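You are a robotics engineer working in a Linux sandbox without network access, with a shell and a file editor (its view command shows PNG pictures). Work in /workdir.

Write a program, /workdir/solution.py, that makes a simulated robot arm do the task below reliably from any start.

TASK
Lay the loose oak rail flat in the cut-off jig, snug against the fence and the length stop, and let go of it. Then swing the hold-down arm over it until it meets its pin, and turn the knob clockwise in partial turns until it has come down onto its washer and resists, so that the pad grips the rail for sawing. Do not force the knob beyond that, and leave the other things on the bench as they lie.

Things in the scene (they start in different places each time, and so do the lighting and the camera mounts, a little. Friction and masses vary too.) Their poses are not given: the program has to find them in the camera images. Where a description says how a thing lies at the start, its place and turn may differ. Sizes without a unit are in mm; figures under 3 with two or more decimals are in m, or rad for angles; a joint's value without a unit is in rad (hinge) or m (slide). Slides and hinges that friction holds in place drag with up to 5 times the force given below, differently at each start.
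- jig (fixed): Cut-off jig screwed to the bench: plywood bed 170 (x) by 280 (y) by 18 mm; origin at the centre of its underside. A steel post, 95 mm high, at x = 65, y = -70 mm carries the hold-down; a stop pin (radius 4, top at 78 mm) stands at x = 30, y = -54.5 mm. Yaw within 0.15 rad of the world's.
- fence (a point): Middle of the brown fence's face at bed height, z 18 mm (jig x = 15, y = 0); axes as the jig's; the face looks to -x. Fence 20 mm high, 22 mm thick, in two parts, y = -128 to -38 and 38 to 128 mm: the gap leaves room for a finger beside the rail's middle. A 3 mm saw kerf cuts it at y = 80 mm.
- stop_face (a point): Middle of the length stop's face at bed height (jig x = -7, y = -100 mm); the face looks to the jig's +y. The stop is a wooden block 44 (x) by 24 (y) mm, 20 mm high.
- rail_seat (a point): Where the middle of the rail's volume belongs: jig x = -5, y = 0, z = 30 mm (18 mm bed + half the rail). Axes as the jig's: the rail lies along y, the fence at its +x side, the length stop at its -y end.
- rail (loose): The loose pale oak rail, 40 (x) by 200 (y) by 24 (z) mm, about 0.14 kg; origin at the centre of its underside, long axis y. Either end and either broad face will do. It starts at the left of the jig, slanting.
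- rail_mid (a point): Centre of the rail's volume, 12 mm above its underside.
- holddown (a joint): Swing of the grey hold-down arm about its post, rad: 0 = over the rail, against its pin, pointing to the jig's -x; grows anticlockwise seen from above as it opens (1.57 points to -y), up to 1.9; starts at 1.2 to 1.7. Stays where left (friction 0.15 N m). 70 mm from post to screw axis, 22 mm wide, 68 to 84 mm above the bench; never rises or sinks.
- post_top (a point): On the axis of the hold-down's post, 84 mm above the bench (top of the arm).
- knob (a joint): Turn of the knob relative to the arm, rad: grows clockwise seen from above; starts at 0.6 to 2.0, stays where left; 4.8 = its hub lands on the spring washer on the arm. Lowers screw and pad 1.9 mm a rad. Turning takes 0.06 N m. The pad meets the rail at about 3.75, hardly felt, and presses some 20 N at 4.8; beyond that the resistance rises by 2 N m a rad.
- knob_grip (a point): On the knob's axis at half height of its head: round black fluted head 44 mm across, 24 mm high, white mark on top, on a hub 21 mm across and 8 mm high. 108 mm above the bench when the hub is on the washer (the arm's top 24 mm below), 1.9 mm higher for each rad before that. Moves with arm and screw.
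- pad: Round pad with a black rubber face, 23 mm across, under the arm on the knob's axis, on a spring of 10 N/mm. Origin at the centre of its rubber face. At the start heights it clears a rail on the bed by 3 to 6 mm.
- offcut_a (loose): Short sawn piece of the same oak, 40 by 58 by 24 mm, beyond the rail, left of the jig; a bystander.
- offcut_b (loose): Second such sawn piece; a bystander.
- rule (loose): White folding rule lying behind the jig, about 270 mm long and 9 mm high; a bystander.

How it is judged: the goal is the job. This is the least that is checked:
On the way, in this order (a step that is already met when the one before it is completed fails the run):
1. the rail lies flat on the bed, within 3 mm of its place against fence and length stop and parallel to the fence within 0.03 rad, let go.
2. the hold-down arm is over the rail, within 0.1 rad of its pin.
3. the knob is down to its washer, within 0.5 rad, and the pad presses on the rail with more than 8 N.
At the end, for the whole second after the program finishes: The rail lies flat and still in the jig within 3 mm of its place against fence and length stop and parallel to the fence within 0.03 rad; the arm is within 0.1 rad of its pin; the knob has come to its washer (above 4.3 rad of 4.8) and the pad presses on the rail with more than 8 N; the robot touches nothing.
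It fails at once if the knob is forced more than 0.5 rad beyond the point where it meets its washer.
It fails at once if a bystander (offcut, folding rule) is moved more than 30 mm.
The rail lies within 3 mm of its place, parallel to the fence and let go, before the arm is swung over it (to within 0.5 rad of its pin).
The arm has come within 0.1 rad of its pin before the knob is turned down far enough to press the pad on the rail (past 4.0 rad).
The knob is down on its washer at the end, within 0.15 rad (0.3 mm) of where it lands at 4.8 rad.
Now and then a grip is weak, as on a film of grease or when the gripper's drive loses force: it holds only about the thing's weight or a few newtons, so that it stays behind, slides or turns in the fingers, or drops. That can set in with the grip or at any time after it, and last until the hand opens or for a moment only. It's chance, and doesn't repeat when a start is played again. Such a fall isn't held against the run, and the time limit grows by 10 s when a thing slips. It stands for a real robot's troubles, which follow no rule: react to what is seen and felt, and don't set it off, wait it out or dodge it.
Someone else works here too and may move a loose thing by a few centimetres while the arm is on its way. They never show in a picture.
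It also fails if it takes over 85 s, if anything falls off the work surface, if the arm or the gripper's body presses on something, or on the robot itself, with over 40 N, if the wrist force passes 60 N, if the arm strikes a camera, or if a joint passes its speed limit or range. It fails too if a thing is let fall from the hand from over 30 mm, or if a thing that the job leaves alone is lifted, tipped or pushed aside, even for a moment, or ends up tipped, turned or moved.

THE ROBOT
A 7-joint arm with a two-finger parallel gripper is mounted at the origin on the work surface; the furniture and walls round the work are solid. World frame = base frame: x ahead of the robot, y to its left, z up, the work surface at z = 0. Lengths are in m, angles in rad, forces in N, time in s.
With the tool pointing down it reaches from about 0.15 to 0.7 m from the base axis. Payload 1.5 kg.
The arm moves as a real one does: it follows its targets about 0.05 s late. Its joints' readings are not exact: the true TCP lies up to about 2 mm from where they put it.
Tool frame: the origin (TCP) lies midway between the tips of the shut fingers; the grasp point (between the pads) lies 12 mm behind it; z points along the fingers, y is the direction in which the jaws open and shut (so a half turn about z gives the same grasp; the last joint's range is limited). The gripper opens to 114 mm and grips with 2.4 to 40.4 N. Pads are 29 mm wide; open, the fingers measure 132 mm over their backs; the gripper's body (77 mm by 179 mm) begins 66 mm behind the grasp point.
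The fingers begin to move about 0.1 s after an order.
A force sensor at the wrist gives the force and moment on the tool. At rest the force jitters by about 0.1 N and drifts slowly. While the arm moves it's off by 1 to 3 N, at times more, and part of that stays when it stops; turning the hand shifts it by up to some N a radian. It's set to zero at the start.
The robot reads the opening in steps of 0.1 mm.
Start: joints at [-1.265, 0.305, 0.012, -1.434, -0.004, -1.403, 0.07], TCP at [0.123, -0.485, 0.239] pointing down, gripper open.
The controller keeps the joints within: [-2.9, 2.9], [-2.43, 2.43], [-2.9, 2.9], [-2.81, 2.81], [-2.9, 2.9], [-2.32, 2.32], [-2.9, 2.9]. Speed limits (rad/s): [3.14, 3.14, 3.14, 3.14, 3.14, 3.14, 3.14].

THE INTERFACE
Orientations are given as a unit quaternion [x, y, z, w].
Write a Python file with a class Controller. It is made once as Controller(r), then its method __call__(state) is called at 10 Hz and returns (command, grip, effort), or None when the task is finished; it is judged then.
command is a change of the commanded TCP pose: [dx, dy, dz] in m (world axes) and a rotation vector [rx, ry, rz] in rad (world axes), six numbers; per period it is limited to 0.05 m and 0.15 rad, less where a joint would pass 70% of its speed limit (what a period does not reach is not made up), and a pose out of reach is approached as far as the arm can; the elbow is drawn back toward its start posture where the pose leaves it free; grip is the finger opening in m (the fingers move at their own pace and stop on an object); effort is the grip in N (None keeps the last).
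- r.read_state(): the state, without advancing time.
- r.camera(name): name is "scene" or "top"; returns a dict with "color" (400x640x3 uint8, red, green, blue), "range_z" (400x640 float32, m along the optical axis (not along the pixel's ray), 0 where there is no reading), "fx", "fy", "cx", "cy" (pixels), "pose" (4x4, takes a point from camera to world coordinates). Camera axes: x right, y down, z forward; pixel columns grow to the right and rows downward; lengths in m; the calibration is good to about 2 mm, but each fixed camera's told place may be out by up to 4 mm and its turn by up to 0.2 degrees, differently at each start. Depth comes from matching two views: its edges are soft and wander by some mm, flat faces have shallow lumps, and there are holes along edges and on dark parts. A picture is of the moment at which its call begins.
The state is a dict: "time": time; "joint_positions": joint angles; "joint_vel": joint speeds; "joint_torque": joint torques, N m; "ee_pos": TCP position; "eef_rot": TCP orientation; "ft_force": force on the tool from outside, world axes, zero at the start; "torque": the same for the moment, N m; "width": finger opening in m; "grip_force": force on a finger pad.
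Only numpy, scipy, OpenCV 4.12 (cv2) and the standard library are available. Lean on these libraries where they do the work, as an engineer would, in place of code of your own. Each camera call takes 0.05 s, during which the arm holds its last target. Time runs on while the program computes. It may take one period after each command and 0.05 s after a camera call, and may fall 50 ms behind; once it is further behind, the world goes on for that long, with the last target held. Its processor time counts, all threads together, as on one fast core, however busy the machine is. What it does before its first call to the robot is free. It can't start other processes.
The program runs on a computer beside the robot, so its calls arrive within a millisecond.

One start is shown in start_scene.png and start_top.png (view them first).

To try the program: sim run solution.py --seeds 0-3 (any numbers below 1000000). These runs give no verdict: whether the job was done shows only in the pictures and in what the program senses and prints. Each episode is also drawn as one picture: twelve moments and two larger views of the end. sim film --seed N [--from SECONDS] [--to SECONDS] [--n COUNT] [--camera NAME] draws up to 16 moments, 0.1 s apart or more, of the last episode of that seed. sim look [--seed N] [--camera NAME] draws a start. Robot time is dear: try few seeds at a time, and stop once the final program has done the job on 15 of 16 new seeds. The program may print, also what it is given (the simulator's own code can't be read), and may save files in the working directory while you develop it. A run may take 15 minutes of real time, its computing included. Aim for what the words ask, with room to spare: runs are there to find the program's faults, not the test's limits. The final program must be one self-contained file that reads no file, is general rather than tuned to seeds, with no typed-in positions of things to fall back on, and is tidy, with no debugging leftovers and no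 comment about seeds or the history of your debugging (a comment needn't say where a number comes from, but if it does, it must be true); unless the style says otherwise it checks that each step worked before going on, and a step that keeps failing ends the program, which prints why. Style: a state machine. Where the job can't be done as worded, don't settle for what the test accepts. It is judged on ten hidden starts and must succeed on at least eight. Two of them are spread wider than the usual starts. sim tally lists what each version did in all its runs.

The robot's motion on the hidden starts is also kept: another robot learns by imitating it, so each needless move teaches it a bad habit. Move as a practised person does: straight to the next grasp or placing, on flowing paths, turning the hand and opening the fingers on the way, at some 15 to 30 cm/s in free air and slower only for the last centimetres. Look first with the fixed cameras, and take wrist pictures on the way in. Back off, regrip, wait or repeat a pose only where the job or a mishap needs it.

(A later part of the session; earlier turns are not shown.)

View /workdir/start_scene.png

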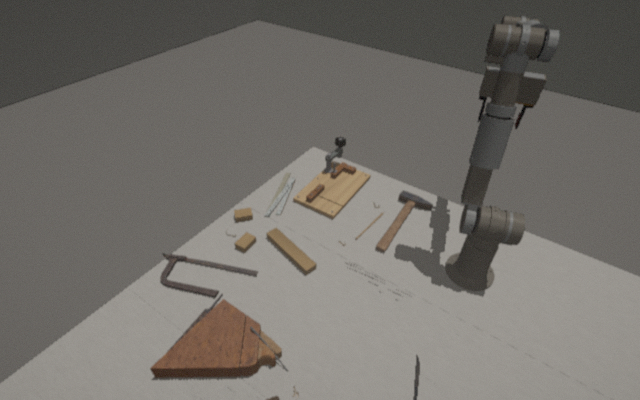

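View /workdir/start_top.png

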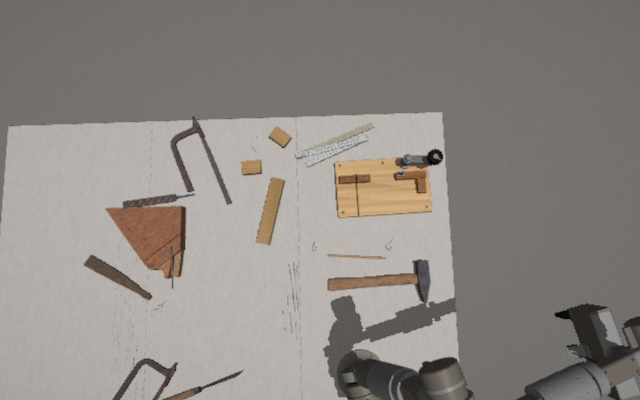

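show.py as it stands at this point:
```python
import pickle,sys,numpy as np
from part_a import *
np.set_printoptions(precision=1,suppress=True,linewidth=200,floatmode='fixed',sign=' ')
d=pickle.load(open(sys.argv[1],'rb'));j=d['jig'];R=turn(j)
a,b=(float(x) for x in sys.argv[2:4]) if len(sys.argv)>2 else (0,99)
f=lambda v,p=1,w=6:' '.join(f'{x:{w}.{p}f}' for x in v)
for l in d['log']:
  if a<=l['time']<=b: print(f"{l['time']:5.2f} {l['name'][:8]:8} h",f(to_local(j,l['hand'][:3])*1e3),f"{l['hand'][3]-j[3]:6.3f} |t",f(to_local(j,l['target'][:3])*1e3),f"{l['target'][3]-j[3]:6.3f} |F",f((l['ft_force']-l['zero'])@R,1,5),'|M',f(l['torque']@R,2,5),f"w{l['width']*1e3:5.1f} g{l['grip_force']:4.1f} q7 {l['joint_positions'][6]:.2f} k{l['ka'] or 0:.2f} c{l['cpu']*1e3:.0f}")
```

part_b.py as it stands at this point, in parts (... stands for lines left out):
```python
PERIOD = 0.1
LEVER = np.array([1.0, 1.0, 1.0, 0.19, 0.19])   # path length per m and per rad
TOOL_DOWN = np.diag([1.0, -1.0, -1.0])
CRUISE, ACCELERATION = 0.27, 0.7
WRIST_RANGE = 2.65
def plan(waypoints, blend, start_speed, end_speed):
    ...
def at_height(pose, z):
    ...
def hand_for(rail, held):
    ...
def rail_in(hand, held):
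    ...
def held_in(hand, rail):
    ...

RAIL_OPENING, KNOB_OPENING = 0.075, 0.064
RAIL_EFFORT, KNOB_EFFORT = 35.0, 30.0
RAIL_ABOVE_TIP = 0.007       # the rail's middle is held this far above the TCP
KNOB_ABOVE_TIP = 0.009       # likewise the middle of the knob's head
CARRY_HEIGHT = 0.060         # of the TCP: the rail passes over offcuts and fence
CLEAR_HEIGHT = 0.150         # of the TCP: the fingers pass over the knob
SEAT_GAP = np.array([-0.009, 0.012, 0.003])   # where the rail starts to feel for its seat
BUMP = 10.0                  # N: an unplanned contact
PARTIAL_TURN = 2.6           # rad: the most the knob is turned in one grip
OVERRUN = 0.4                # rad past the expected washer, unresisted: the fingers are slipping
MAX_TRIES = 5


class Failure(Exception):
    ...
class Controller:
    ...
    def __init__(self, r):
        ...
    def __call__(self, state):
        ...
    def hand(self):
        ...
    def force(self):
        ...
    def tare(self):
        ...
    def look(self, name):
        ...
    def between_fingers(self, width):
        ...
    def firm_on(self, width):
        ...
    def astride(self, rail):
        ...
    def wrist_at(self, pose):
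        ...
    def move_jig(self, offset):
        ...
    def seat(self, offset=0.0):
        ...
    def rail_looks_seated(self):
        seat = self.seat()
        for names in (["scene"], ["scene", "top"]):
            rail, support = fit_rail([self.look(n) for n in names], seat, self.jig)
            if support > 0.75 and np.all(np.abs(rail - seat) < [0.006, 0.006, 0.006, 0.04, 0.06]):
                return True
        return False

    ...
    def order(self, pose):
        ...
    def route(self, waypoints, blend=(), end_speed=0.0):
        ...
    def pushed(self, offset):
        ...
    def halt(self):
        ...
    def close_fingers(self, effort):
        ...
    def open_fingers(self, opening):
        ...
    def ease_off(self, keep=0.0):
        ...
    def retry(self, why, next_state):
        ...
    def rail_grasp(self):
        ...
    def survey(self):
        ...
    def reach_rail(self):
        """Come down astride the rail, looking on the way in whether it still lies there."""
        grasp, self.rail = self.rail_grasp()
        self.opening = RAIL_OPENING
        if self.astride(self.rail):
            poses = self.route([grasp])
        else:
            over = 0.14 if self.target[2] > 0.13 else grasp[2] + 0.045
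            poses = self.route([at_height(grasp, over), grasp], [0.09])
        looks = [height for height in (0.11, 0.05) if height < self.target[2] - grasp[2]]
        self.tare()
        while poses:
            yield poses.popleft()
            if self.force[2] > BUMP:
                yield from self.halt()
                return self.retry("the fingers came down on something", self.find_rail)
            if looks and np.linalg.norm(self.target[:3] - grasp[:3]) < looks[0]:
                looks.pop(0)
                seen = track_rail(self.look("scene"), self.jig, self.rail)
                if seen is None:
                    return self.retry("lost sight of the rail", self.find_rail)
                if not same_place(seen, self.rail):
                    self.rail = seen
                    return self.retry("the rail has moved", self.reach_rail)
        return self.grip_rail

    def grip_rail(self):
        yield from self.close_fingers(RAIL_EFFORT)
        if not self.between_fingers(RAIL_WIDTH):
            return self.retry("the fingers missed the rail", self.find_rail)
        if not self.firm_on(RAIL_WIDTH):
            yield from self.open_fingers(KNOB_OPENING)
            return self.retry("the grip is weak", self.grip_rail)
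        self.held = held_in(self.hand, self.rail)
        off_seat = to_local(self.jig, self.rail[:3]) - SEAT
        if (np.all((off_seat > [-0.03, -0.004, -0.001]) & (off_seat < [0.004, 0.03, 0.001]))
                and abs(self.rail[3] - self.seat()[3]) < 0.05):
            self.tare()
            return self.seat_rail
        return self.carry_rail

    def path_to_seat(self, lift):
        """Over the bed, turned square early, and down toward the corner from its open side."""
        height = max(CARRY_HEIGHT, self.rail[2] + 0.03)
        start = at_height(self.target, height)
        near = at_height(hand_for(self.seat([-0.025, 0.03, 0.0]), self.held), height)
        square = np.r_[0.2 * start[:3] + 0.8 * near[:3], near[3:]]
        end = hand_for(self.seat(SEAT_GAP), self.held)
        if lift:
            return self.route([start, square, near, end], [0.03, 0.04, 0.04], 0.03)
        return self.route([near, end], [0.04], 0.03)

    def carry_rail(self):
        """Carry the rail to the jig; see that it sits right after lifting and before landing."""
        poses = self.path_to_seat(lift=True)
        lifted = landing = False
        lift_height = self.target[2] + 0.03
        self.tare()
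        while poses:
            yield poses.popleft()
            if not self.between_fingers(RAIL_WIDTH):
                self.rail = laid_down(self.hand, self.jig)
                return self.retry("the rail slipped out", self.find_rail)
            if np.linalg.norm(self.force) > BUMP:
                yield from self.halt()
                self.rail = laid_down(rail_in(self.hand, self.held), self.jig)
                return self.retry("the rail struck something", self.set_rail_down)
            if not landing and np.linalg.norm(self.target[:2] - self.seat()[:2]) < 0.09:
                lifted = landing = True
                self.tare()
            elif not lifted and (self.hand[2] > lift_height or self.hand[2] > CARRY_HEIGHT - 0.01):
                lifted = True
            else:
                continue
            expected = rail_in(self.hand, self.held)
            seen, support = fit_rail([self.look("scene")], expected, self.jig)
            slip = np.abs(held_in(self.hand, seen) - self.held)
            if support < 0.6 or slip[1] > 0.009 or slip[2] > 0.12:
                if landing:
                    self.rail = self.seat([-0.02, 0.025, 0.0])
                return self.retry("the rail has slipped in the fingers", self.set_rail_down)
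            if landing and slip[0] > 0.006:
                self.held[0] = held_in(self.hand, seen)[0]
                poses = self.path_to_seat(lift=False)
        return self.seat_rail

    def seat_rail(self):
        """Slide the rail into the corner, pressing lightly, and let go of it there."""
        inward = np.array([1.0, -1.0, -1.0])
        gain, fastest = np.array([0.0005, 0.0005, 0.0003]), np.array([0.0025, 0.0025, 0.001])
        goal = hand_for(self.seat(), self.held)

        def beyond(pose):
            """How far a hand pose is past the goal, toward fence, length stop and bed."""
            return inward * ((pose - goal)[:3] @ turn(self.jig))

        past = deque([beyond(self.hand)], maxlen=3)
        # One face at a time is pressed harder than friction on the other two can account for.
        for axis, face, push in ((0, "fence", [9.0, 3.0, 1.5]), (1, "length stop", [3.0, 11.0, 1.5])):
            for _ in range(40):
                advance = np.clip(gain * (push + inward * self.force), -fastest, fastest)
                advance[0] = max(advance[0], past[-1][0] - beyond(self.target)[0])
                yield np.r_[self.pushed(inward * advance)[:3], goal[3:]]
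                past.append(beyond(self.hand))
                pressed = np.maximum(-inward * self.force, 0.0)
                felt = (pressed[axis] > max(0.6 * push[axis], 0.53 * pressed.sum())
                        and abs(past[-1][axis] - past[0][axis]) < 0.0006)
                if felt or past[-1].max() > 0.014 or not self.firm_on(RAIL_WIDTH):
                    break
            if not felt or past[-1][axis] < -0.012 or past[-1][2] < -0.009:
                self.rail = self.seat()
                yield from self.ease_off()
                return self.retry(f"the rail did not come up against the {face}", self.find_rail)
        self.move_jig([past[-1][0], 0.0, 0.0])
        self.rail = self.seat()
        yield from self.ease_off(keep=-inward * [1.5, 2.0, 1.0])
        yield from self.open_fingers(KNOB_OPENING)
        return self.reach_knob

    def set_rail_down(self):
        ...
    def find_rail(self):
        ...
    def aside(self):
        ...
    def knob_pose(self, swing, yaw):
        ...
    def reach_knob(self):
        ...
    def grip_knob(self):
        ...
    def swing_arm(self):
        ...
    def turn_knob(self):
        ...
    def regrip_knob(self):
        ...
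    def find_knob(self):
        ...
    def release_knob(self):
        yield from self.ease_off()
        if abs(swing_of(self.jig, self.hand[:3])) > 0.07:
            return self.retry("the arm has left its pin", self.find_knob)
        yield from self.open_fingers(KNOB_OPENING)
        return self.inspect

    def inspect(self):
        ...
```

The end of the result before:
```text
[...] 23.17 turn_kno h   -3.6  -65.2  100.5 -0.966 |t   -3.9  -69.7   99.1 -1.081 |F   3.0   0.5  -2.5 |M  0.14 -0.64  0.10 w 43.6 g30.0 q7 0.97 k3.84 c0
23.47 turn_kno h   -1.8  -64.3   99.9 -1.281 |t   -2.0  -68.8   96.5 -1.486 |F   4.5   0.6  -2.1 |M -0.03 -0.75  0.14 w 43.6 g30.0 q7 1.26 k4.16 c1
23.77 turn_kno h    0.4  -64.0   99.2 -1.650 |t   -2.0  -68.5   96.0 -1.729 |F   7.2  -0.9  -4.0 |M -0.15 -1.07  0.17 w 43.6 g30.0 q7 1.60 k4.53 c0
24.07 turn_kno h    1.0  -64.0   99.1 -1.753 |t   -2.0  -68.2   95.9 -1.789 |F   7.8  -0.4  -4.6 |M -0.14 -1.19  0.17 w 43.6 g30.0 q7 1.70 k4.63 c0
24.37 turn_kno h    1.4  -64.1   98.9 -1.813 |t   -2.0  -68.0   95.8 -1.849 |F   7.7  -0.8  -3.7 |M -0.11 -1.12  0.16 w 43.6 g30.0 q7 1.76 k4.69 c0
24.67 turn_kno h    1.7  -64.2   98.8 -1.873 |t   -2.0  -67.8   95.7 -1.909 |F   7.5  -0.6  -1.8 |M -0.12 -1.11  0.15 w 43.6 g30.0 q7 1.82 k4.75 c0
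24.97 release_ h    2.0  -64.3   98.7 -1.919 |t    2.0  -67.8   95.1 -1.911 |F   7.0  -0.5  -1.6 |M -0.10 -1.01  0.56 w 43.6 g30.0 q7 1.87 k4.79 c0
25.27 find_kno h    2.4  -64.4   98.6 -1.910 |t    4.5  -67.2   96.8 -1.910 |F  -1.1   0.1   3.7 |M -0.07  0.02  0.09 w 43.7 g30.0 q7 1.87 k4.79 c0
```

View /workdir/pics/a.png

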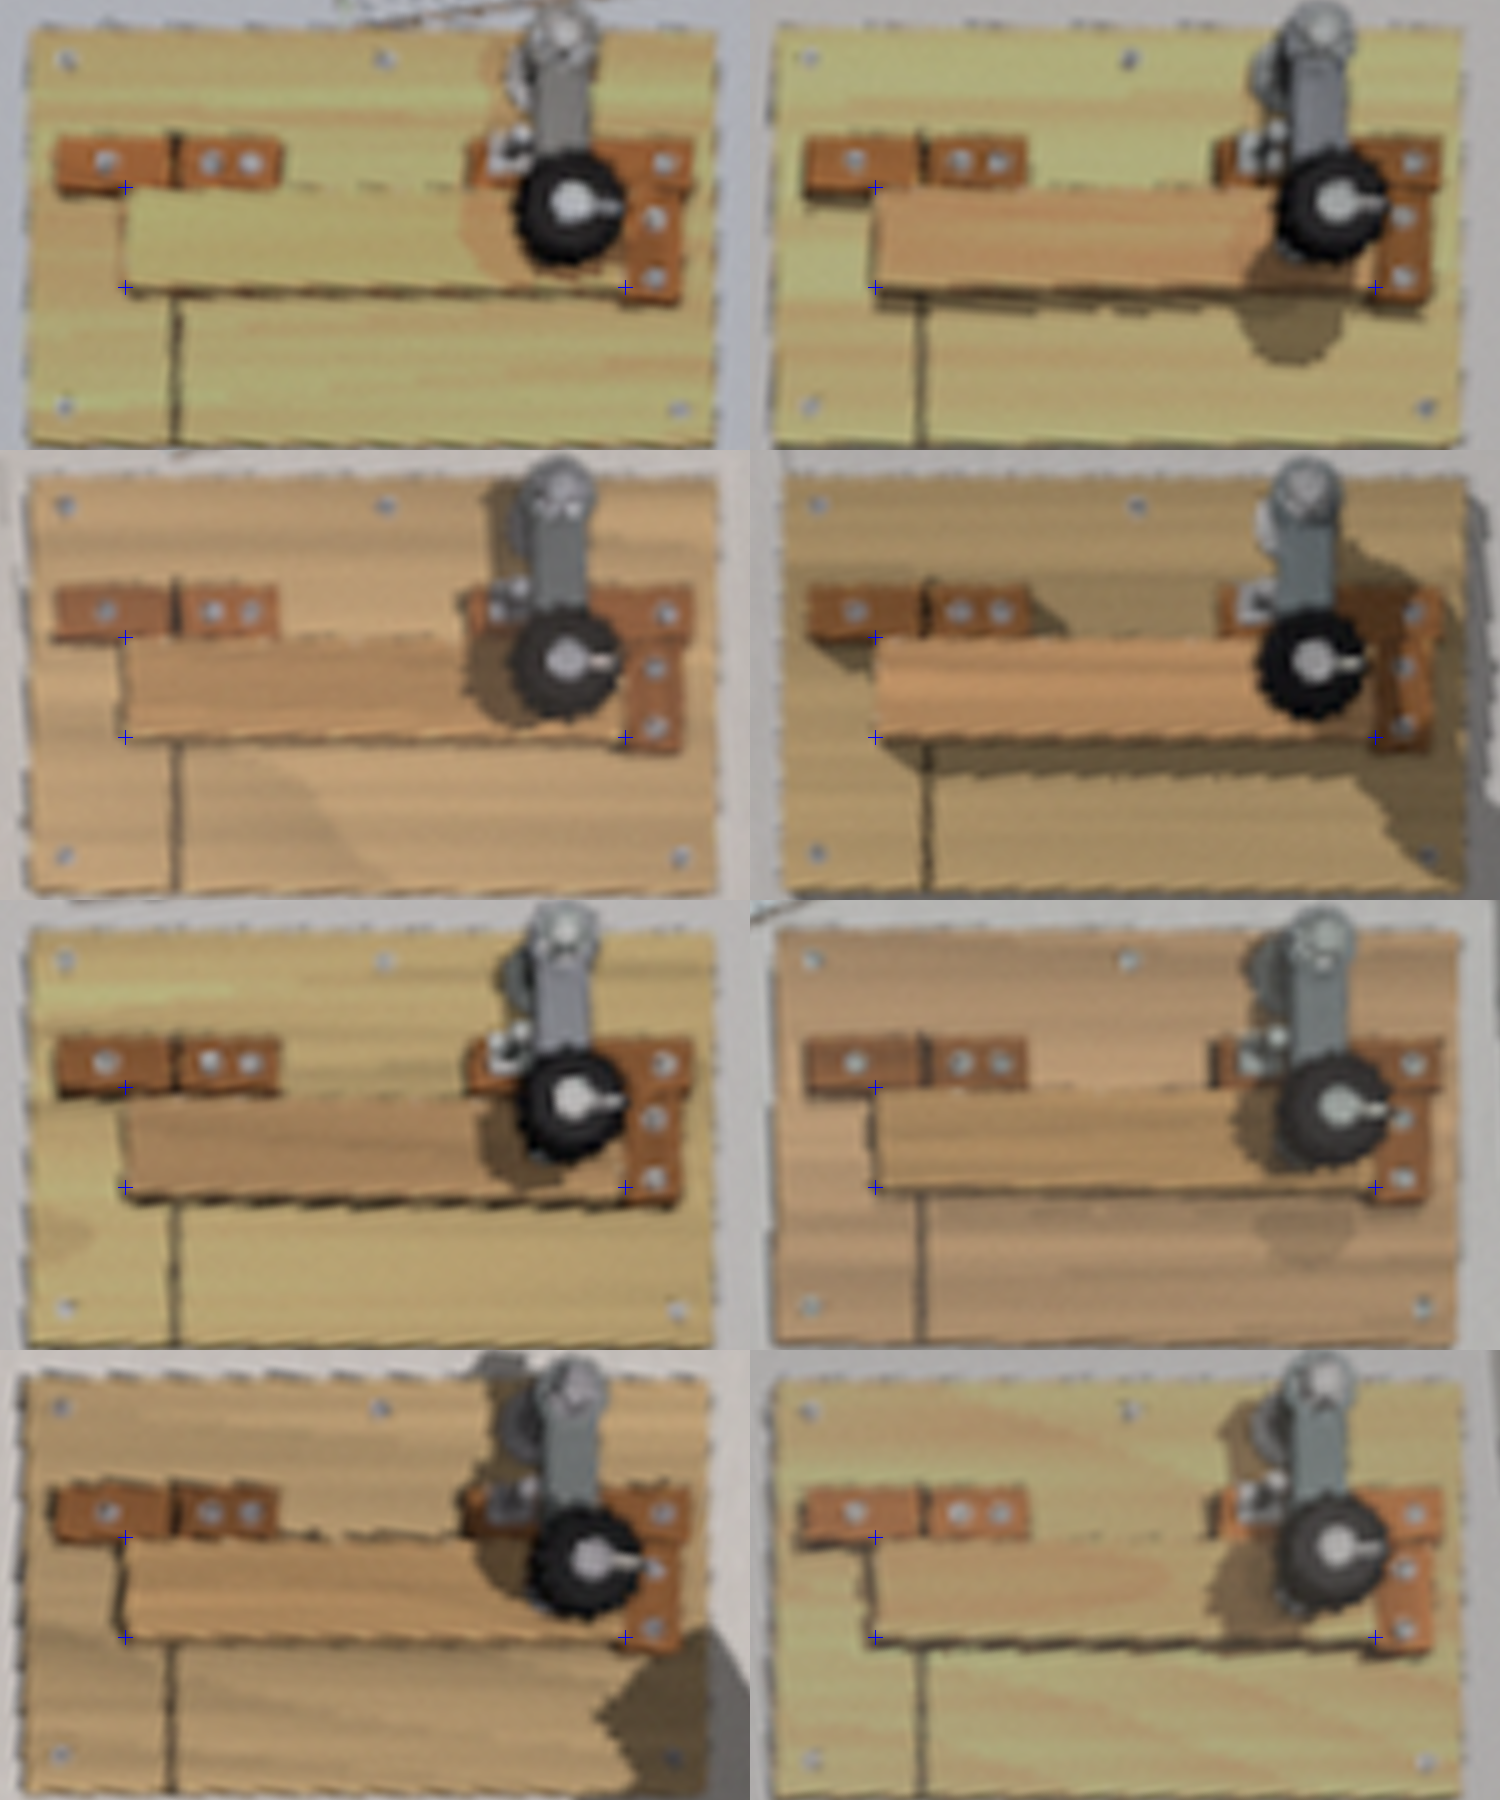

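```bash
cd /workdir; python3 - <<'E'
s=open('part_b.py').read()
def rep(a,b):
    global s
    assert s.count(a)==1,a
    s=s.replace(a,b)
rep("SEAT_GAP = np.array([-0.009, 0.012, 0.003])   # where the rail starts to feel for its seat",
"""SEAT_GAP = np.array([-0.013, 0.011, 0.003])     # where the rail starts to feel for its seat
REGRIP_GAP = np.array([-0.028, 0.014, 0.003])   # where it is laid on the bed for a new grip
OFF_CENTRE = 0.014           # held further from its middle, a finger may miss the fence's gap""")
rep("[0.006, 0.006, 0.006, 0.04, 0.06]","[0.006, 0.006, 0.006, 0.07, 0.07]")
rep('''        if (np.all((off_seat > [-0.03, -0.004, -0.001]) & (off_seat < [0.004, 0.03, 0.001]))
                and abs(self.rail[3] - self.seat()[3]) < 0.05):''','''        if (np.all((off_seat > [-0.036, -0.005, -0.001]) & (off_seat < [0.005, 0.022, 0.001]))
                and abs(self.rail[3] - self.seat()[3]) < 0.07 and abs(self.held[0]) < OFF_CENTRE):''')
rep('''        near = at_height(hand_for(self.seat([-0.025, 0.03, 0.0]), self.held), height)
''','''        gap = SEAT_GAP if abs(self.held[0]) < OFF_CENTRE else REGRIP_GAP
        near = at_height(hand_for(self.seat(gap + [-0.014, 0.018, 0.0]), self.held), height)
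''')
rep("hand_for(self.seat(SEAT_GAP), self.held)","hand_for(self.seat(gap), self.held)")
rep("self.rail = self.seat([-0.02, 0.025, 0.0])","self.rail = laid_down(self.seat(REGRIP_GAP), self.jig)")
rep('''            if not landing and np.linalg.norm(self.target[:2] - self.seat()[:2]) < 0.09:
                lifted = landing = True
                self.tare()
            elif not lifted and (self.hand[2] > lift_height or self.hand[2] > CARRY_HEIGHT - 0.01):
                lifted = True
''','''            if not lifted and self.hand[2] > lift_height:
                lifted = True
            elif lifted and not landing and np.linalg.norm((self.target - self.seat())[:2]) < 0.09:
                landing = True
                self.tare()
''')
rep("lift_height = self.target[2] + 0.03","lift_height = self.target[2] + 0.02")
rep('''                poses = self.path_to_seat(lift=False)
        return self.seat_rail
''','''                poses = self.path_to_seat(lift=False)
        if abs(self.held[0]) >= OFF_CENTRE:
            self.rail = laid_down(self.seat(REGRIP_GAP), self.jig)
            return self.retry("the rail is held off its middle", self.set_rail_down)
        return self.seat_rail
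''')
rep('''        for axis, face, push in ((0, "fence", [9.0, 3.0, 1.5]), (1, "length stop", [3.0, 11.0, 1.5])):
''','''        touching = []
        for axis, face, push in ((1, "length stop", [3.0, 10.0, 1.5]), (0, "fence", [10.0, 3.5, 1.5])):
''')
rep('''        # One face at a time is pressed harder than friction on the other two can account for.
        touching = []
''','''        touching = []
        # One face at a time is pressed harder than friction on the other two can account for.
''')
rep('''                advance[0] = max(advance[0], past[-1][0] - beyond(self.target)[0])
''','''                advance[touching] = np.maximum(advance, past[-1] - beyond(self.target))[touching]
''')
rep("and abs(past[-1][axis] - past[0][axis]) < 0.0006)","and np.abs(past[-1] - past[0])[touching + [axis]].max() < 0.0006)")
rep('''self.find_rail)
        self.move_jig([past''','''self.find_rail)
            touching.append(axis)
        self.move_jig([past''')
rep("if abs(swing_of(self.jig, self.hand[:3])) > 0.07:","if swing_of(self.jig, self.hand[:3]) > 0.08:")
rep("[1.5, 2.0, 1.0]","[2.0, 2.0, 1.0]")
open('part_b.py','w').write(s)
E
sed -i "s/'dropjig':/'dropedge':n=='carry_rail' and y<135,'dropjig':/" dev_fault.py
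run(){ (cat part_a.py part_b.py dev_tail.py dev_end.py; echo "FAULT='$1'"; cat dev_fault.py) > dev_$1.py; sim run dev_$1.py --seeds $2 | grep -v -e '-> re[gl]' -e '-> grip_k' -e '-> turn'; }
run dropmid 12; run dropedge 16-17
```

```text
seed 12: ran (40.38 s, 0.42 s of it while the program computed)
  peaks (forces smoothed over 0.04 s; joint_speed as a share of its limit): {'wrist_N': 11.43, 'joint_speed': 0.45}
  printed:
       fit 1 d(mm along,across,up) [-0.3  3.3 -0.4] [-0.042  0.014] sup 0.98
    0.0 -> reach_rail  hand [-420.7 -500.9  238.3] F [0. 0. 0.] Mz 0.01 k 1.89 sw 1.40 drag 0.00
       fit 1 d(mm along,across,up) [-1.5 -0.2  0.1] [0.003 0.005] sup 1.0
       fit 1 d(mm along,across,up) [-1.1 -1.1  0.2] [-0.004 -0.002] sup 1.0
    4.9 -> grip_rail  hand [-310.7  390.5    7.2] F [-0.2  0.2  0. ] Mz 0.00 k 1.89 sw 1.40 drag 0.00
    5.4 -> carry_rail  hand [-312.3  390.1    5. ] F [-0.  -0.2 -0.6] Mz -0.00 k 1.89 sw 1.40 drag 0.00
       fit 1 d(mm along,across,up) [-1.2  4.4  0.6] [ 0.052 -0.004] sup 0.93
    INJECT 7.2417
    7.4 s, carry_rail: the rail slipped out
    7.4 -> find_rail  hand [-120.1  144.    61. ] F [ 1.  -1.   1.1] Mz 0.00 k 1.89 sw 1.40 drag 0.00
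       fit 1 d(mm along,across,up) [ 3.4 -6.3  0.3] [-0.093 -0.002] sup 0.97
       fit 1 d(mm along,across,up) [0. 0. 0.] [0. 0.] sup 0.97
       fit 2 d(mm along,across,up) [ 0.6  1.3 -1.6] [0.051 0.013] sup 0.97
    8.6 -> reach_rail  hand [-114.7  136.6  148.7] F [-0.4 -0.3 -0. ] Mz 0.02 k 1.89 sw 1.40 drag 0.00
       fit 1 d(mm along,across,up) [ 0.3 -0.7 -0.2] [-0.011 -0.004] sup 0.99
       fit 1 d(mm along,across,up) [ 1.4 -0.2 -1.2] [-0.005 -0.   ] sup 1.0
    9.9 -> grip_rail  hand [-128.2  160.7    7. ] F [-0.3 -0.5  0.1] Mz 0.01 k 1.89 sw 1.40 drag 0.00
    10.4 -> carry_rail  hand [-127.6  159.4    5.1] F [-0.   0.   0.4] Mz -0.01 k 1.89 sw 1.40 drag 0.00
    10.8 s, carry_rail: the rail slipped out
    10.8 -> find_rail  hand [-127.4  158.9   38.5] F [ 0.5 -0.7 -0.2] Mz -0.01 k 1.89 sw 1.40 drag 0.00
       fit 1 d(mm along,across,up) [18.9 -6.2 -0.7] [-0.02   0.011] sup 0.98
       fit 1 d(mm along,across,up) [ 0.  0. -0.] [-0.  0.] sup 0.98
       fit 2 d(mm along,across,up) [ 3.7  4.5 -0.6] [ 0.05 -0.01] sup 0.95
    12.4 -> reach_rail  hand [-124.8  156.4  149.4] F [-0.  0. -0.] Mz -0.01 k 1.89 sw 1.40 drag 0.00
       fit 1 d(mm along,across,up) [ 0.3 -0.9 -1.6] [-0.008 -0.004] sup 0.98
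       fit 1 d(mm along,across,up) [-0.1 -1.2  0.7] [-0.012 -0.018] sup 0.99
    13.8 -> grip_rail  hand [-133.   158.1    6.7] F [-0.4 -0.3  0.3] Mz 0.01 k 1.89 sw 1.40 drag 0.00
    14.3 -> carry_rail  hand [-132.9  158.6    5.4] F [0.2 0.1 0.2] Mz 0.00 k 1.89 sw 1.40 drag 0.00
    14.7 s, carry_rail: the rail slipped out
    14.7 -> find_rail  hand [-133.2  158.9   38.3] F [ 0.2  1.1 -0.8] Mz 0.00 k 1.89 sw 1.40 drag 0.00
       fit 1 d(mm along,across,up) [21.3 -6.2 -0.4] [-0.011  0.007] sup 0.99
       fit 1 d(mm along,across,up) [-0. -0.  0.] [-0.  0.] sup 0.99
       fit 2 d(mm along,across,up) [ 1.4  4.7 -1.2] [0.049 0.001] sup 0.95
    16.3 -> reach_rail  hand [-129.8  154.7  149.4] F [0.  0.4 0.1] Mz -0.01 k 1.89 sw 1.40 drag 0.00
       fit 1 d(mm along,across,up) [-0.7 -0.3  0. ] [-0.006 -0.02 ] sup 0.98
       fit 1 d(mm along,across,up) [-0.4 -1.3 -0.3] [-0.021 -0.015] sup 0.99
    17.7 -> grip_rail  hand [-139.   155.8    6.8] F [-0.4  0.  -0.2] Mz -0.02 k 1.89 sw 1.40 drag 0.00
    18.2 -> carry_rail  hand [-138.8  156.2    5.4] F [0.2 0.2 0.4] Mz -0.00 k 1.89 sw 1.40 drag 0.00
       fit 1 d(mm along,across,up) [-0.1 -1.1  0.5] [-0.021 -0.018] sup 0.88
       fit 1 d(mm along,across,up) [ 3.6 -1.6  3.6] [-0.036 -0.077] sup 0.82
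    19.9 s, carry_rail: the rail is held off its middle
    19.9 -> set_rail_down  hand [-32.9  35.   27.9] F [ 0.2 -1.2 -0.6] Mz -0.01 k 1.89 sw 1.40 drag 0.00
    20.2 -> find_rail  hand [-32.3  35.4  24.7] F [-0.2 -1.   0.1] Mz 0.03 k 1.89 sw 1.40 drag 0.00
       fit 1 d(mm along,across,up) [-0.1 -2.6 -0.1] [-0.018 -0.021] sup 0.89
    20.4 -> reach_rail  hand [-32.3  35.2  24.6] F [0.1 0.2 1. ] Mz 0.02 k 1.89 sw 1.40 drag 0.00
    20.9 -> grip_rail  hand [-35.6  13.   23.1] F [-0.3 -0.1  1.3] Mz 0.01 k 1.89 sw 1.40 drag 0.00
    21.4 -> seat_rail  hand [-34.6  14.1  23.3] F [-0.1  0.  -0. ] Mz -0.01 k 1.89 sw 1.40 drag 0.00
    24.0 -> reach_knob  hand [-1.7 -3.  25.4] F [0.2 0.2 0.3] Mz 0.01 k 1.89 sw 1.40 drag 0.00
       fit 1 d(mm along,across,up) [-1.4  1.7 -0.1] [0.006 0.019] sup 0.97
    27.7 -> swing_arm  hand [  55.9 -136.3  103.9] F [ 4.3 -1.1 -3.3] Mz 0.03 k 1.89 sw 1.40 drag 0.00
    36.2 -> inspect  hand [ -3.5 -68.4  99.3] F [0.  0.1 0.4] Mz -0.00 k 4.83 sw 0.00 drag 0.10
       fit 1 d(mm along,across,up) [-0.5 -1.2 -0.4] [ 0.02  -0.023] sup 0.94
    done: the rail is seated, the arm at its pin and the knob on its washer
    END knob [-0.012  4.731] rail [ 0.7 -0.5 -0.6] -0.006
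    /workdir/data/log_14971355.pkl
    38.7 -> None  hand [-249.3 -247.7  220.4] F [-0.1 -0.9  0.2] Mz 0.01 k 4.83 sw 0.00 drag 0.10
seed 12 drawn, picture: /workdir/pics/film_24_12.png
1 run
seed 16: ran (28.28 s, 0.28 s of it while the program computed)
  peaks (forces smoothed over 0.04 s; joint_speed as a share of its limit): {'wrist_N': 11.61, 'joint_speed': 0.46}; upsets: ['rail was moved 20 mm at 2.6 s']
  printed:
       fit 1 d(mm along,across,up) [ 0.5  0.9 -0.3] [-0.042  0.005] sup 0.97
    0.0 -> reach_rail  hand [-360.8 -444.5  238.3] F [0. 0. 0.] Mz 0.02 k 0.76 sw 1.53 drag 0.00
       fit 1 d(mm along,across,up) [17.   5.7  0.2] [ 0.004 -0.005] sup 0.97
       fit 1 d(mm along,across,up) [-0.  0.  0.] [ 0. -0.] sup 0.97
    3.5 s, reach_rail: the rail has moved
       fit 1 d(mm along,across,up) [1.6 0.6 1.2] [ 0.013 -0.007] sup 0.99
    4.4 -> grip_rail  hand [-55.7 256.7   6.4] F [ 0.4 -0.2 -0.6] Mz 0.00 k 0.76 sw 1.53 drag 0.00
    4.9 -> carry_rail  hand [-56.7 256.2   4.9] F [-0.   0.1 -0.2] Mz 0.03 k 0.76 sw 1.53 drag 0.00
       fit 1 d(mm along,across,up) [3.3 3.1 1.6] [ 0.018 -0.044] sup 0.92
    INJECT 6.2417
    6.4 s, carry_rail: the rail slipped out
    6.4 -> find_rail  hand [-37.8  98.7  62.9] F [ 1.  -0.3  0.6] Mz -0.00 k 0.76 sw 1.53 drag 0.00
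       fit 1 d(mm along,across,up) [ 0.7  0.4 -0.4] [-0.038 -0.011] sup 0.91
    6.6 -> reach_rail  hand [-38.1  87.9  62.5] F [-0.3  1.4 -0.1] Mz 0.02 k 0.76 sw 1.53 drag 0.00
    7.3 -> grip_rail  hand [-37.9  96.7  24.1] F [-0.2 -0.4  1. ] Mz 0.01 k 0.76 sw 1.53 drag 0.00
    7.8 -> carry_rail  hand [-37.7  97.9  22.7] F [-0.   0.3  0.2] Mz -0.00 k 0.76 sw 1.53 drag 0.00
       fit 1 d(mm along,across,up) [ 1.5 -2.1  3.2] [-0.057 -0.078] sup 0.86
       fit 1 d(mm along,across,up) [ 2.3 -0.9  0.6] [-0.035 -0.045] sup 0.88
    9.1 -> seat_rail  hand [-18.6  10.9  27.3] F [0.1 1.  0.6] Mz -0.02 k 0.76 sw 1.53 drag 0.00
    10.8 -> reach_knob  hand [-1.7 -0.2 25.8] F [-0.2  0.5  2. ] Mz 0.01 k 0.76 sw 1.53 drag 0.00
       fit 1 d(mm along,across,up) [ 1.4  0.8 -0.6] [-0.01   0.007] sup 0.96
    14.5 -> swing_arm  hand [  62.6 -137.3  105.8] F [ 0.   0.5 -0.2] Mz 0.01 k 0.76 sw 1.53 drag 0.00
    24.1 -> inspect  hand [ -3.8 -70.8 101. ] F [-0.6  0.6  0.5] Mz 0.01 k 4.74 sw 0.00 drag 0.11
       fit 1 d(mm along,across,up) [-2.1 -0.8  0.4] [-0.003 -0.007] sup 0.96
    done: the rail is seated, the arm at its pin and the knob on its washer
    END knob [-0.014  4.768] rail [-0.   0.4 -1.4] -0.003
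    /workdir/data/log_15016529.pkl
    26.7 -> None  hand [-248.2 -247.1  220.3] F [-0.1  0.4  0.3] Mz -0.02 k 4.74 sw 0.00 drag 0.11
seed 17: ran (27.79 s, 0.34 s of it while the program computed)
  peaks (forces smoothed over 0.04 s; joint_speed as a share of its limit): {'wrist_N': 9.99, 'joint_speed': 0.44}
  printed:
       fit 1 d(mm along,across,up) [-1.3  1.1  0.4] [0.055 0.015] sup 0.98
    0.0 -> reach_rail  hand [-400.7 -402.3  238.3] F [0. 0. 0.] Mz -0.00 k 1.44 sw 1.48 drag 0.00
       fit 1 d(mm along,across,up) [-0.6 -3.8 -1.3] [0.006 0.016] sup 0.98
       fit 1 d(mm along,across,up) [-1.  -2.  -0.9] [0.027 0.018] sup 0.99
    4.4 -> grip_rail  hand [-52.8 307.9   7.2] F [0.1 0.1 0.4] Mz -0.00 k 1.44 sw 1.48 drag 0.00
    4.9 -> carry_rail  hand [-54.7 307.6   4.8] F [ 0.1  0.  -0.4] Mz -0.03 k 1.44 sw 1.48 drag 0.00
       fit 1 d(mm along,across,up) [0.6 1.  0.6] [ 0.017 -0.016] sup 0.94
    INJECT 6.4583
       fit 1 d(mm along,across,up) [ 4.3 -1.3  2.6] [-0.001 -0.029] sup 0.89
    6.7 s, carry_rail: the rail slipped out
    6.7 -> find_rail  hand [-35.9  71.1  62.6] F [-1.   3.7  0.5] Mz -0.04 k 1.44 sw 1.48 drag 0.00
       fit 1 d(mm along,across,up) [ 5.3 -5.5  0.1] [ 0.033 -0.003] sup 0.95
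    6.9 -> reach_rail  hand [-35.4  56.1  62. ] F [ 0.2 -0.1  0.1] Mz -0.10 k 1.44 sw 1.48 drag 0.00
    7.6 -> grip_rail  hand [-42.3  65.8  24.1] F [-0.3  0.6  0.2] Mz 0.00 k 1.44 sw 1.48 drag 0.00
    8.1 -> carry_rail  hand [-41.5  64.5  22.3] F [ 0.1 -0.   0.6] Mz -0.00 k 1.44 sw 1.48 drag 0.00
       fit 1 d(mm along,across,up) [ 0.2 -1.9  2.7] [-0.032 -0.035] sup 0.82
       fit 1 d(mm along,across,up) [-1.5 -1.2  0.4] [-0.01  -0.005] sup 0.87
    9.3 -> seat_rail  hand [-18.6   9.8  26.9] F [-0.   0.3  0.2] Mz -0.01 k 1.44 sw 1.48 drag 0.00
    11.1 -> reach_knob  hand [-1.6 -5.9 26. ] F [0.4 0.2 2.3] Mz -0.01 k 1.44 sw 1.48 drag 0.00
       fit 1 d(mm along,across,up) [-0.2 -1.   0.3] [0.015 0.   ] sup 0.96
    14.8 -> swing_arm  hand [  59.6 -136.6  104.4] F [-0.1 -0.  -1.9] Mz -0.00 k 1.44 sw 1.48 drag 0.00
    23.6 -> inspect  hand [ -1.7 -70.2  99.7] F [ 0.1 -0.4  0. ] Mz 0.00 k 4.80 sw 0.00 drag 0.10
       fit 1 d(mm along,across,up) [ 1.1 -0.8 -0.3] [0.009 0.005] sup 0.92
    done: the rail is seated, the arm at its pin and the knob on its washer
    END knob [-0.009  4.762] rail [ 0.2  0.9 -1.1] 0.003
    /workdir/data/log_15015700.pkl
    26.2 -> None  hand [-249.8 -248.3  220.4] F [-0.  -0.4 -0.4] Mz -0.01 k 4.80 sw 0.00 drag 0.10
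seed 16 drawn, picture: /workdir/pics/film_26_16.png
seed 17 drawn, picture: /workdir/pics/film_26_17.png
2 run
```

```bash
cd /workdir; for r in "10.0 11.2" "14.0 14.9" "17.9 18.8" "21.2 24.2"; do python3 show.py data/log_14971355.pkl $r | cut -c1-165; echo; done; sim film --seed 12 --from 9.8 --to 11.3 --n 8 --camera scene
```

```text
10.09 grip_rai h -128.2  157.6    5.4 -1.441 |t -127.7  158.7    5.0 -1.435 |F  -0.2  -0.1   0.0 |M -0.00 -0.01 -0.01 w 68.0 g 0.0 q7 1.86 k1.89 c0
10.19 grip_rai h -128.0  157.3    5.3 -1.441 |t -127.7  158.7    5.0 -1.435 |F  -0.2  -0.0   0.2 |M -0.01  0.00  0.01 w 57.2 g 0.0 q7 1.86 k1.89 c0
10.29 grip_rai h -128.1  157.3    5.2 -1.440 |t -127.7  158.7    5.0 -1.435 |F  -0.1   0.1  -0.1 |M -0.03 -0.02  0.01 w 46.0 g 0.0 q7 1.86 k1.89 c0
10.39 carry_ra h -128.1  157.5    5.1 -1.439 |t -127.7  158.7    8.2 -1.435 |F  -0.0   0.0   0.4 |M -0.02 -0.03 -0.01 w 39.9 g35.0 q7 1.86 k1.89 c1
10.49 carry_ra h -128.1  157.5    5.1 -1.439 |t -127.7  158.7   17.4 -1.435 |F   0.0   0.0   0.6 |M -0.00 -0.03  0.02 w 39.9 g35.0 q7 1.86 k1.89 c0
10.59 carry_ra h -131.6  155.9    8.7 -1.436 |t -127.6  158.7   32.8 -1.436 |F   0.2  -0.1  -1.7 |M -0.03 -0.01  0.02 w 40.0 g 6.9 q7 1.86 k1.89 c0
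10.69 carry_ra h -132.0  155.3   21.6 -1.439 |t -125.1  155.1   48.8 -1.441 |F   0.2  -0.5   0.2 |M -0.02 -0.01 -0.00 w 39.9 g 5.4 q7 1.87 k1.89 c0
10.79 find_rai h -127.8  157.0   38.5 -1.439 |t -125.1  155.1   48.8 -1.441 |F   0.5  -0.7  -0.2 |M  0.02 -0.08 -0.01 w 19.2 g 0.0 q7 1.87 k1.89 c0
10.89 find_rai h -125.2  155.9   48.0 -1.441 |t -125.1  155.1   48.8 -1.441 |F  -0.3   0.5   0.9 |M  0.04 -0.02  0.00 w  2.9 g 0.0 q7 1.86 k1.89 c0
10.99 find_rai h -126.4  152.5   47.9 -1.447 |t -125.1  155.1   48.8 -1.441 |F   0.8  -0.3   0.6 |M -0.06 -0.04  0.00 w  9.9 g 0.0 q7 1.87 k1.89 c0
11.09 find_rai h -125.8  153.4   47.9 -1.447 |t -125.1  155.1   48.8 -1.441 |F   0.2  -0.0   0.4 |M -0.02 -0.01 -0.00 w 20.6 g 0.0 q7 1.87 k1.89 c0
11.19 find_rai h -125.4  154.3   47.9 -1.445 |t -125.1  155.1   48.8 -1.441 |F   0.0  -0.5  -0.4 |M  0.02 -0.02 -0.03 w 31.8 g 0.0 q7 1.87 k1.89 c0

14.09 grip_rai h -133.5  156.6    5.4 -1.440 |t -132.8  156.8    5.0 -1.436 |F   0.1   0.0   0.3 |M -0.03 -0.04 -0.01 w 57.2 g 0.0 q7 1.88 k1.89 c0
14.19 grip_rai h -133.5  156.6    5.4 -1.440 |t -132.8  156.8    5.0 -1.436 |F   0.2  -0.1   0.3 |M -0.02 -0.03 -0.00 w 46.0 g 0.0 q7 1.88 k1.89 c0
14.29 carry_ra h -133.4  156.7    5.4 -1.440 |t -132.8  156.8    8.2 -1.436 |F   0.2   0.1   0.2 |M -0.02 -0.03  0.00 w 39.9 g35.0 q7 1.88 k1.89 c1
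14.39 carry_ra h -133.4  156.7    5.4 -1.440 |t -132.8  156.8   17.4 -1.436 |F   0.1   0.1   0.2 |M -0.00 -0.03  0.02 w 39.9 g35.0 q7 1.88 k1.89 c0
14.49 carry_ra h -137.6  154.8    8.7 -1.443 |t -132.7  156.7   32.9 -1.437 |F  -0.4   0.4  -1.3 |M -0.05 -0.05  0.01 w 40.0 g 6.5 q7 1.88 k1.89 c0
14.59 carry_ra h -137.7  154.8   21.5 -1.443 |t -130.0  153.3   48.8 -1.442 |F   0.3  -0.1  -0.2 |M -0.04 -0.01 -0.00 w 39.9 g 5.0 q7 1.88 k1.89 c0
14.69 find_rai h -133.7  157.0   38.3 -1.443 |t -130.0  153.3   48.8 -1.442 |F   0.2   1.1  -0.8 |M  0.02 -0.10  0.00 w 19.3 g 0.0 q7 1.88 k1.89 c0
14.79 find_rai h -131.4  157.5   47.6 -1.441 |t -130.0  153.3   48.8 -1.442 |F   0.4   0.2   0.5 |M -0.01 -0.08  0.00 w  2.9 g 0.0 q7 1.88 k1.89 c0
14.89 find_rai h -133.5  155.6   47.6 -1.442 |t -130.0  153.3   48.8 -1.442 |F  -0.9   0.0   0.1 |M -0.00 -0.02  0.01 w  9.9 g 0.0 q7 1.88 k1.89 c0

17.99 grip_rai h -139.7  154.3    5.4 -1.441 |t -138.7  154.0    5.0 -1.437 |F  -0.3   0.3  -0.1 |M -0.01 -0.02  0.00 w 57.2 g 0.0 q7 1.88 k1.89 c0
18.09 grip_rai h -139.6  154.2    5.4 -1.441 |t -138.7  154.0    5.0 -1.437 |F  -0.4   0.3  -0.3 |M -0.01 -0.05 -0.01 w 46.0 g 0.0 q7 1.88 k1.89 c0
18.19 carry_ra h -139.3  154.3    5.4 -1.440 |t -138.7  154.0    8.2 -1.437 |F   0.2   0.2   0.4 |M  0.00 -0.02 -0.00 w 39.9 g35.0 q7 1.88 k1.89 c0
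18.29 carry_ra h -139.3  154.3    5.4 -1.440 |t -138.7  154.0   17.5 -1.437 |F   0.2   0.3   0.4 |M -0.00 -0.02  0.01 w 39.9 g35.0 q7 1.88 k1.89 c0
18.39 carry_ra h -143.9  152.2    8.6 -1.438 |t -138.7  153.9   33.0 -1.437 |F   0.3   0.2  -2.1 |M  0.00 -0.02  0.00 w 39.9 g35.0 q7 1.88 k1.89 c0
18.49 carry_ra h -143.6  152.1   21.2 -1.442 |t -135.7  150.5   49.0 -1.443 |F  -0.3   0.7  -1.9 |M  0.02 -0.02  0.01 w 39.9 g35.0 q7 1.88 k1.89 c0
18.59 carry_ra h -140.1  153.7   37.9 -1.442 |t -128.4  142.2   57.8 -1.456 |F   0.3  -0.2  -1.1 |M  0.05 -0.07 -0.00 w 39.9 g35.0 q7 1.88 k1.89 c11
18.74 carry_ra h -136.2  150.0   50.9 -1.443 |t -116.2  128.4   60.0 -1.479 |F  -1.3   1.4  -1.7 |M  0.15  0.03  0.01 w 39.9 g35.0 q7 1.87 k1.89 c0

21.24 grip_rai h  -36.5   10.9   23.4 -1.593 |t  -36.1   12.2   23.0 -1.588 |F  -0.1  -0.2   1.1 |M -0.01 -0.01 -0.00 w 57.2 g 0.0 q7 1.72 k1.89 c0
21.34 grip_rai h  -36.2   11.7   23.3 -1.592 |t  -36.1   12.2   23.0 -1.588 |F  -0.6  -0.2   1.7 |M -0.04 -0.05  0.01 w 46.0 g 0.0 q7 1.72 k1.89 c0
21.44 seat_rai h  -35.0   12.2   23.3 -1.591 |t  -34.6    9.7   22.5 -1.571 |F  -0.1   0.0  -0.0 |M -0.04 -0.03 -0.01 w 40.0 g34.7 q7 1.72 k1.89 c1
21.54 seat_rai h  -35.1   12.3   23.3 -1.582 |t  -33.1    7.2   22.8 -1.571 |F   0.0  -0.1   2.4 |M -0.09 -0.07 -0.06 w 40.0 g34.7 q7 1.71 k1.89 c0
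21.64 seat_rai h  -34.9   11.3   23.4 -1.570 |t  -31.7    4.7   22.8 -1.571 |F  -0.1   0.1   1.5 |M  0.03 -0.07 -0.00 w 40.0 g34.7 q7 1.70 k1.89 c0
21.74 seat_rai h  -34.8    7.1   24.1 -1.567 |t  -30.3    2.2   21.8 -1.571 |F  -0.4  -0.4  -1.8 |M -0.02 -0.04  0.00 w 40.0 g34.7 q7 1.69 k1.89 c0
21.84 seat_rai h  -33.4    3.3   24.1 -1.571 |t  -28.7   -0.3   21.1 -1.571 |F   0.2  -0.4  -1.0 |M -0.01 -0.02 -0.01 w 40.0 g34.7 q7 1.68 k1.89 c0
21.94 seat_rai h  -31.1    0.3   23.4 -1.573 |t  -27.4   -2.8   21.4 -1.571 |F  -0.4   0.5   2.7 |M  0.00  0.09  0.01 w 40.0 g34.7 q7 1.68 k1.89 c0
22.04 seat_rai h  -28.6   -0.9   23.4 -1.572 |t  -26.5   -5.3   22.0 -1.571 |F  -1.0   1.1   3.3 |M  0.07  0.16 -0.01 w 40.0 g34.7 q7 1.68 k1.89 c0
22.14 seat_rai h  -26.5   -2.8   23.3 -1.572 |t  -25.2   -7.8   22.4 -1.571 |F  -0.5   2.2   2.8 |M  0.29  0.05 -0.02 w 40.0 g34.7 q7 1.67 k1.89 c0
22.24 seat_rai h  -25.5   -2.9   23.4 -1.581 |t  -24.1  -10.3   23.2 -1.571 |F  -0.7   4.4   4.1 |M  0.59  0.11 -0.10 w 40.0 g34.7 q7 1.68 k1.89 c0
22.34 seat_rai h  -25.5   -2.9   23.4 -1.581 |t  -23.9  -12.0   24.1 -1.571 |F  -2.7   6.6   4.6 |M  0.97  0.34 -0.16 w 40.0 g34.7 q7 1.68 k1.89 c0
22.44 seat_rai h  -24.6   -3.0   23.6 -1.577 |t  -21.4   -9.9   24.6 -1.571 |F  -0.4   7.7   3.1 |M  1.01  0.19 -0.17 w 39.9 g34.9 q7 1.67 k1.89 c0
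22.54 seat_rai h  -24.6   -3.0   23.8 -1.577 |t  -18.9   -8.4   24.7 -1.571 |F  -2.4   6.6   2.0 |M  0.98  0.39 -0.17 w 39.9 g34.9 q7 1.67 k1.89 c0
22.64 seat_rai h  -22.2   -3.0   23.7 -1.577 |t  -16.4   -7.2   24.5 -1.571 |F  -1.7   5.8   0.9 |M  0.84  0.32 -0.14 w 39.9 g34.9 q7 1.68 k1.89 c0
22.74 seat_rai h  -19.7   -3.0   23.6 -1.577 |t  -13.9   -6.8   24.4 -1.571 |F  -1.8   4.4   0.9 |M  0.67  0.27 -0.13 w 39.9 g35.0 q7 1.68 k1.89 c0
22.84 seat_rai h  -16.9   -3.0   23.5 -1.577 |t  -11.4   -6.4   24.1 -1.571 |F  -1.3   4.4   0.8 |M  0.64  0.25 -0.12 w 39.9 g34.9 q7 1.68 k1.89 c0
22.94 seat_rai h  -14.0   -3.0   23.5 -1.577 |t   -8.9   -5.6   24.0 -1.571 |F  -1.3   5.0   1.1 |M  0.82  0.28 -0.18 w 39.9 g34.9 q7 1.68 k1.89 c0
23.04 seat_rai h  -11.3   -3.0   23.5 -1.577 |t   -6.4   -5.0   23.9 -1.571 |F  -1.3   4.6   1.1 |M  0.75  0.26 -0.16 w 39.9 g34.9 q7 1.68 k1.89 c0
23.14 seat_rai h   -8.6   -3.1   23.5 -1.576 |t   -3.9   -4.4   23.6 -1.571 |F  -1.6   4.8   0.5 |M  0.84  0.24 -0.18 w 39.9 g34.9 q7 1.68 k1.89 c0
23.24 seat_rai h   -5.9   -3.1   23.5 -1.576 |t   -1.4   -3.6   23.4 -1.571 |F  -1.5   5.1   0.7 |M  0.90  0.27 -0.18 w 39.9 g34.9 q7 1.68 k1.89 c0
23.34 seat_rai h   -4.9   -3.1   23.5 -1.577 |t    1.1   -3.2   24.1 -1.571 |F  -4.5   4.3   3.7 |M  0.92  0.72 -0.18 w 39.9 g34.9 q7 1.69 k1.89 c0
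23.44 seat_rai h   -4.9   -3.1   23.6 -1.577 |t    2.4   -3.1   25.0 -1.571 |F  -7.4   4.4   4.6 |M  0.92  1.23 -0.17 w 39.9 g34.9 q7 1.69 k1.89 c0
23.54 seat_rai h   -5.0   -3.1   23.8 -1.577 |t    3.2   -3.1   25.6 -1.571 |F  -8.4   4.3   3.7 |M  0.91  1.47 -0.16 w 39.9 g34.9 q7 1.69 k1.89 c0
23.64 seat_rai h   -5.0   -3.1   23.8 -1.577 |t   -0.8   -1.4   26.1 -1.577 |F  -8.7   4.1   2.6 |M  0.90  1.55 -0.16 w 39.9 g34.9 q7 1.69 k1.89 c1
23.74 seat_rai h   -5.0   -3.1   23.8 -1.577 |t   -4.8   -0.1   27.2 -1.577 |F  -7.8   3.6   4.5 |M  0.87  1.46 -0.03 w 39.9 g35.0 q7 1.69 k1.89 c0
23.84 seat_rai h   -4.9   -3.1   23.7 -1.577 |t   -4.8   -0.1   27.2 -1.577 |F  -3.5   1.8   0.3 |M  0.55  0.67 -0.01 w 39.9 g35.0 q7 1.69 k1.89 c0
23.94 seat_rai h   -4.9   -3.0   23.9 -1.577 |t   -4.8   -0.1   27.2 -1.577 |F  -1.6   1.9  -1.5 |M  0.37  0.34  0.01 w 39.9 g35.0 q7 1.69 k1.89 c0
24.04 reach_kn h   -1.7   -4.9   25.4 -1.581 |t   -4.8   -0.1   30.7 -1.577 |F   0.2   0.2   0.3 |M -0.04 -0.05  0.01 w 46.8 g 0.0 q7 1.69 k1.89 c0
24.14 reach_kn h   -2.8   -6.2   28.0 -1.585 |t   -4.8   -0.1   40.9 -1.577 |F  -0.5   0.4  -0.0 |M  0.00 -0.00  0.00 w 57.6 g 0.0 q7 1.70 k1.89 c0

picture: /workdir/pics/part_0_12.png
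```

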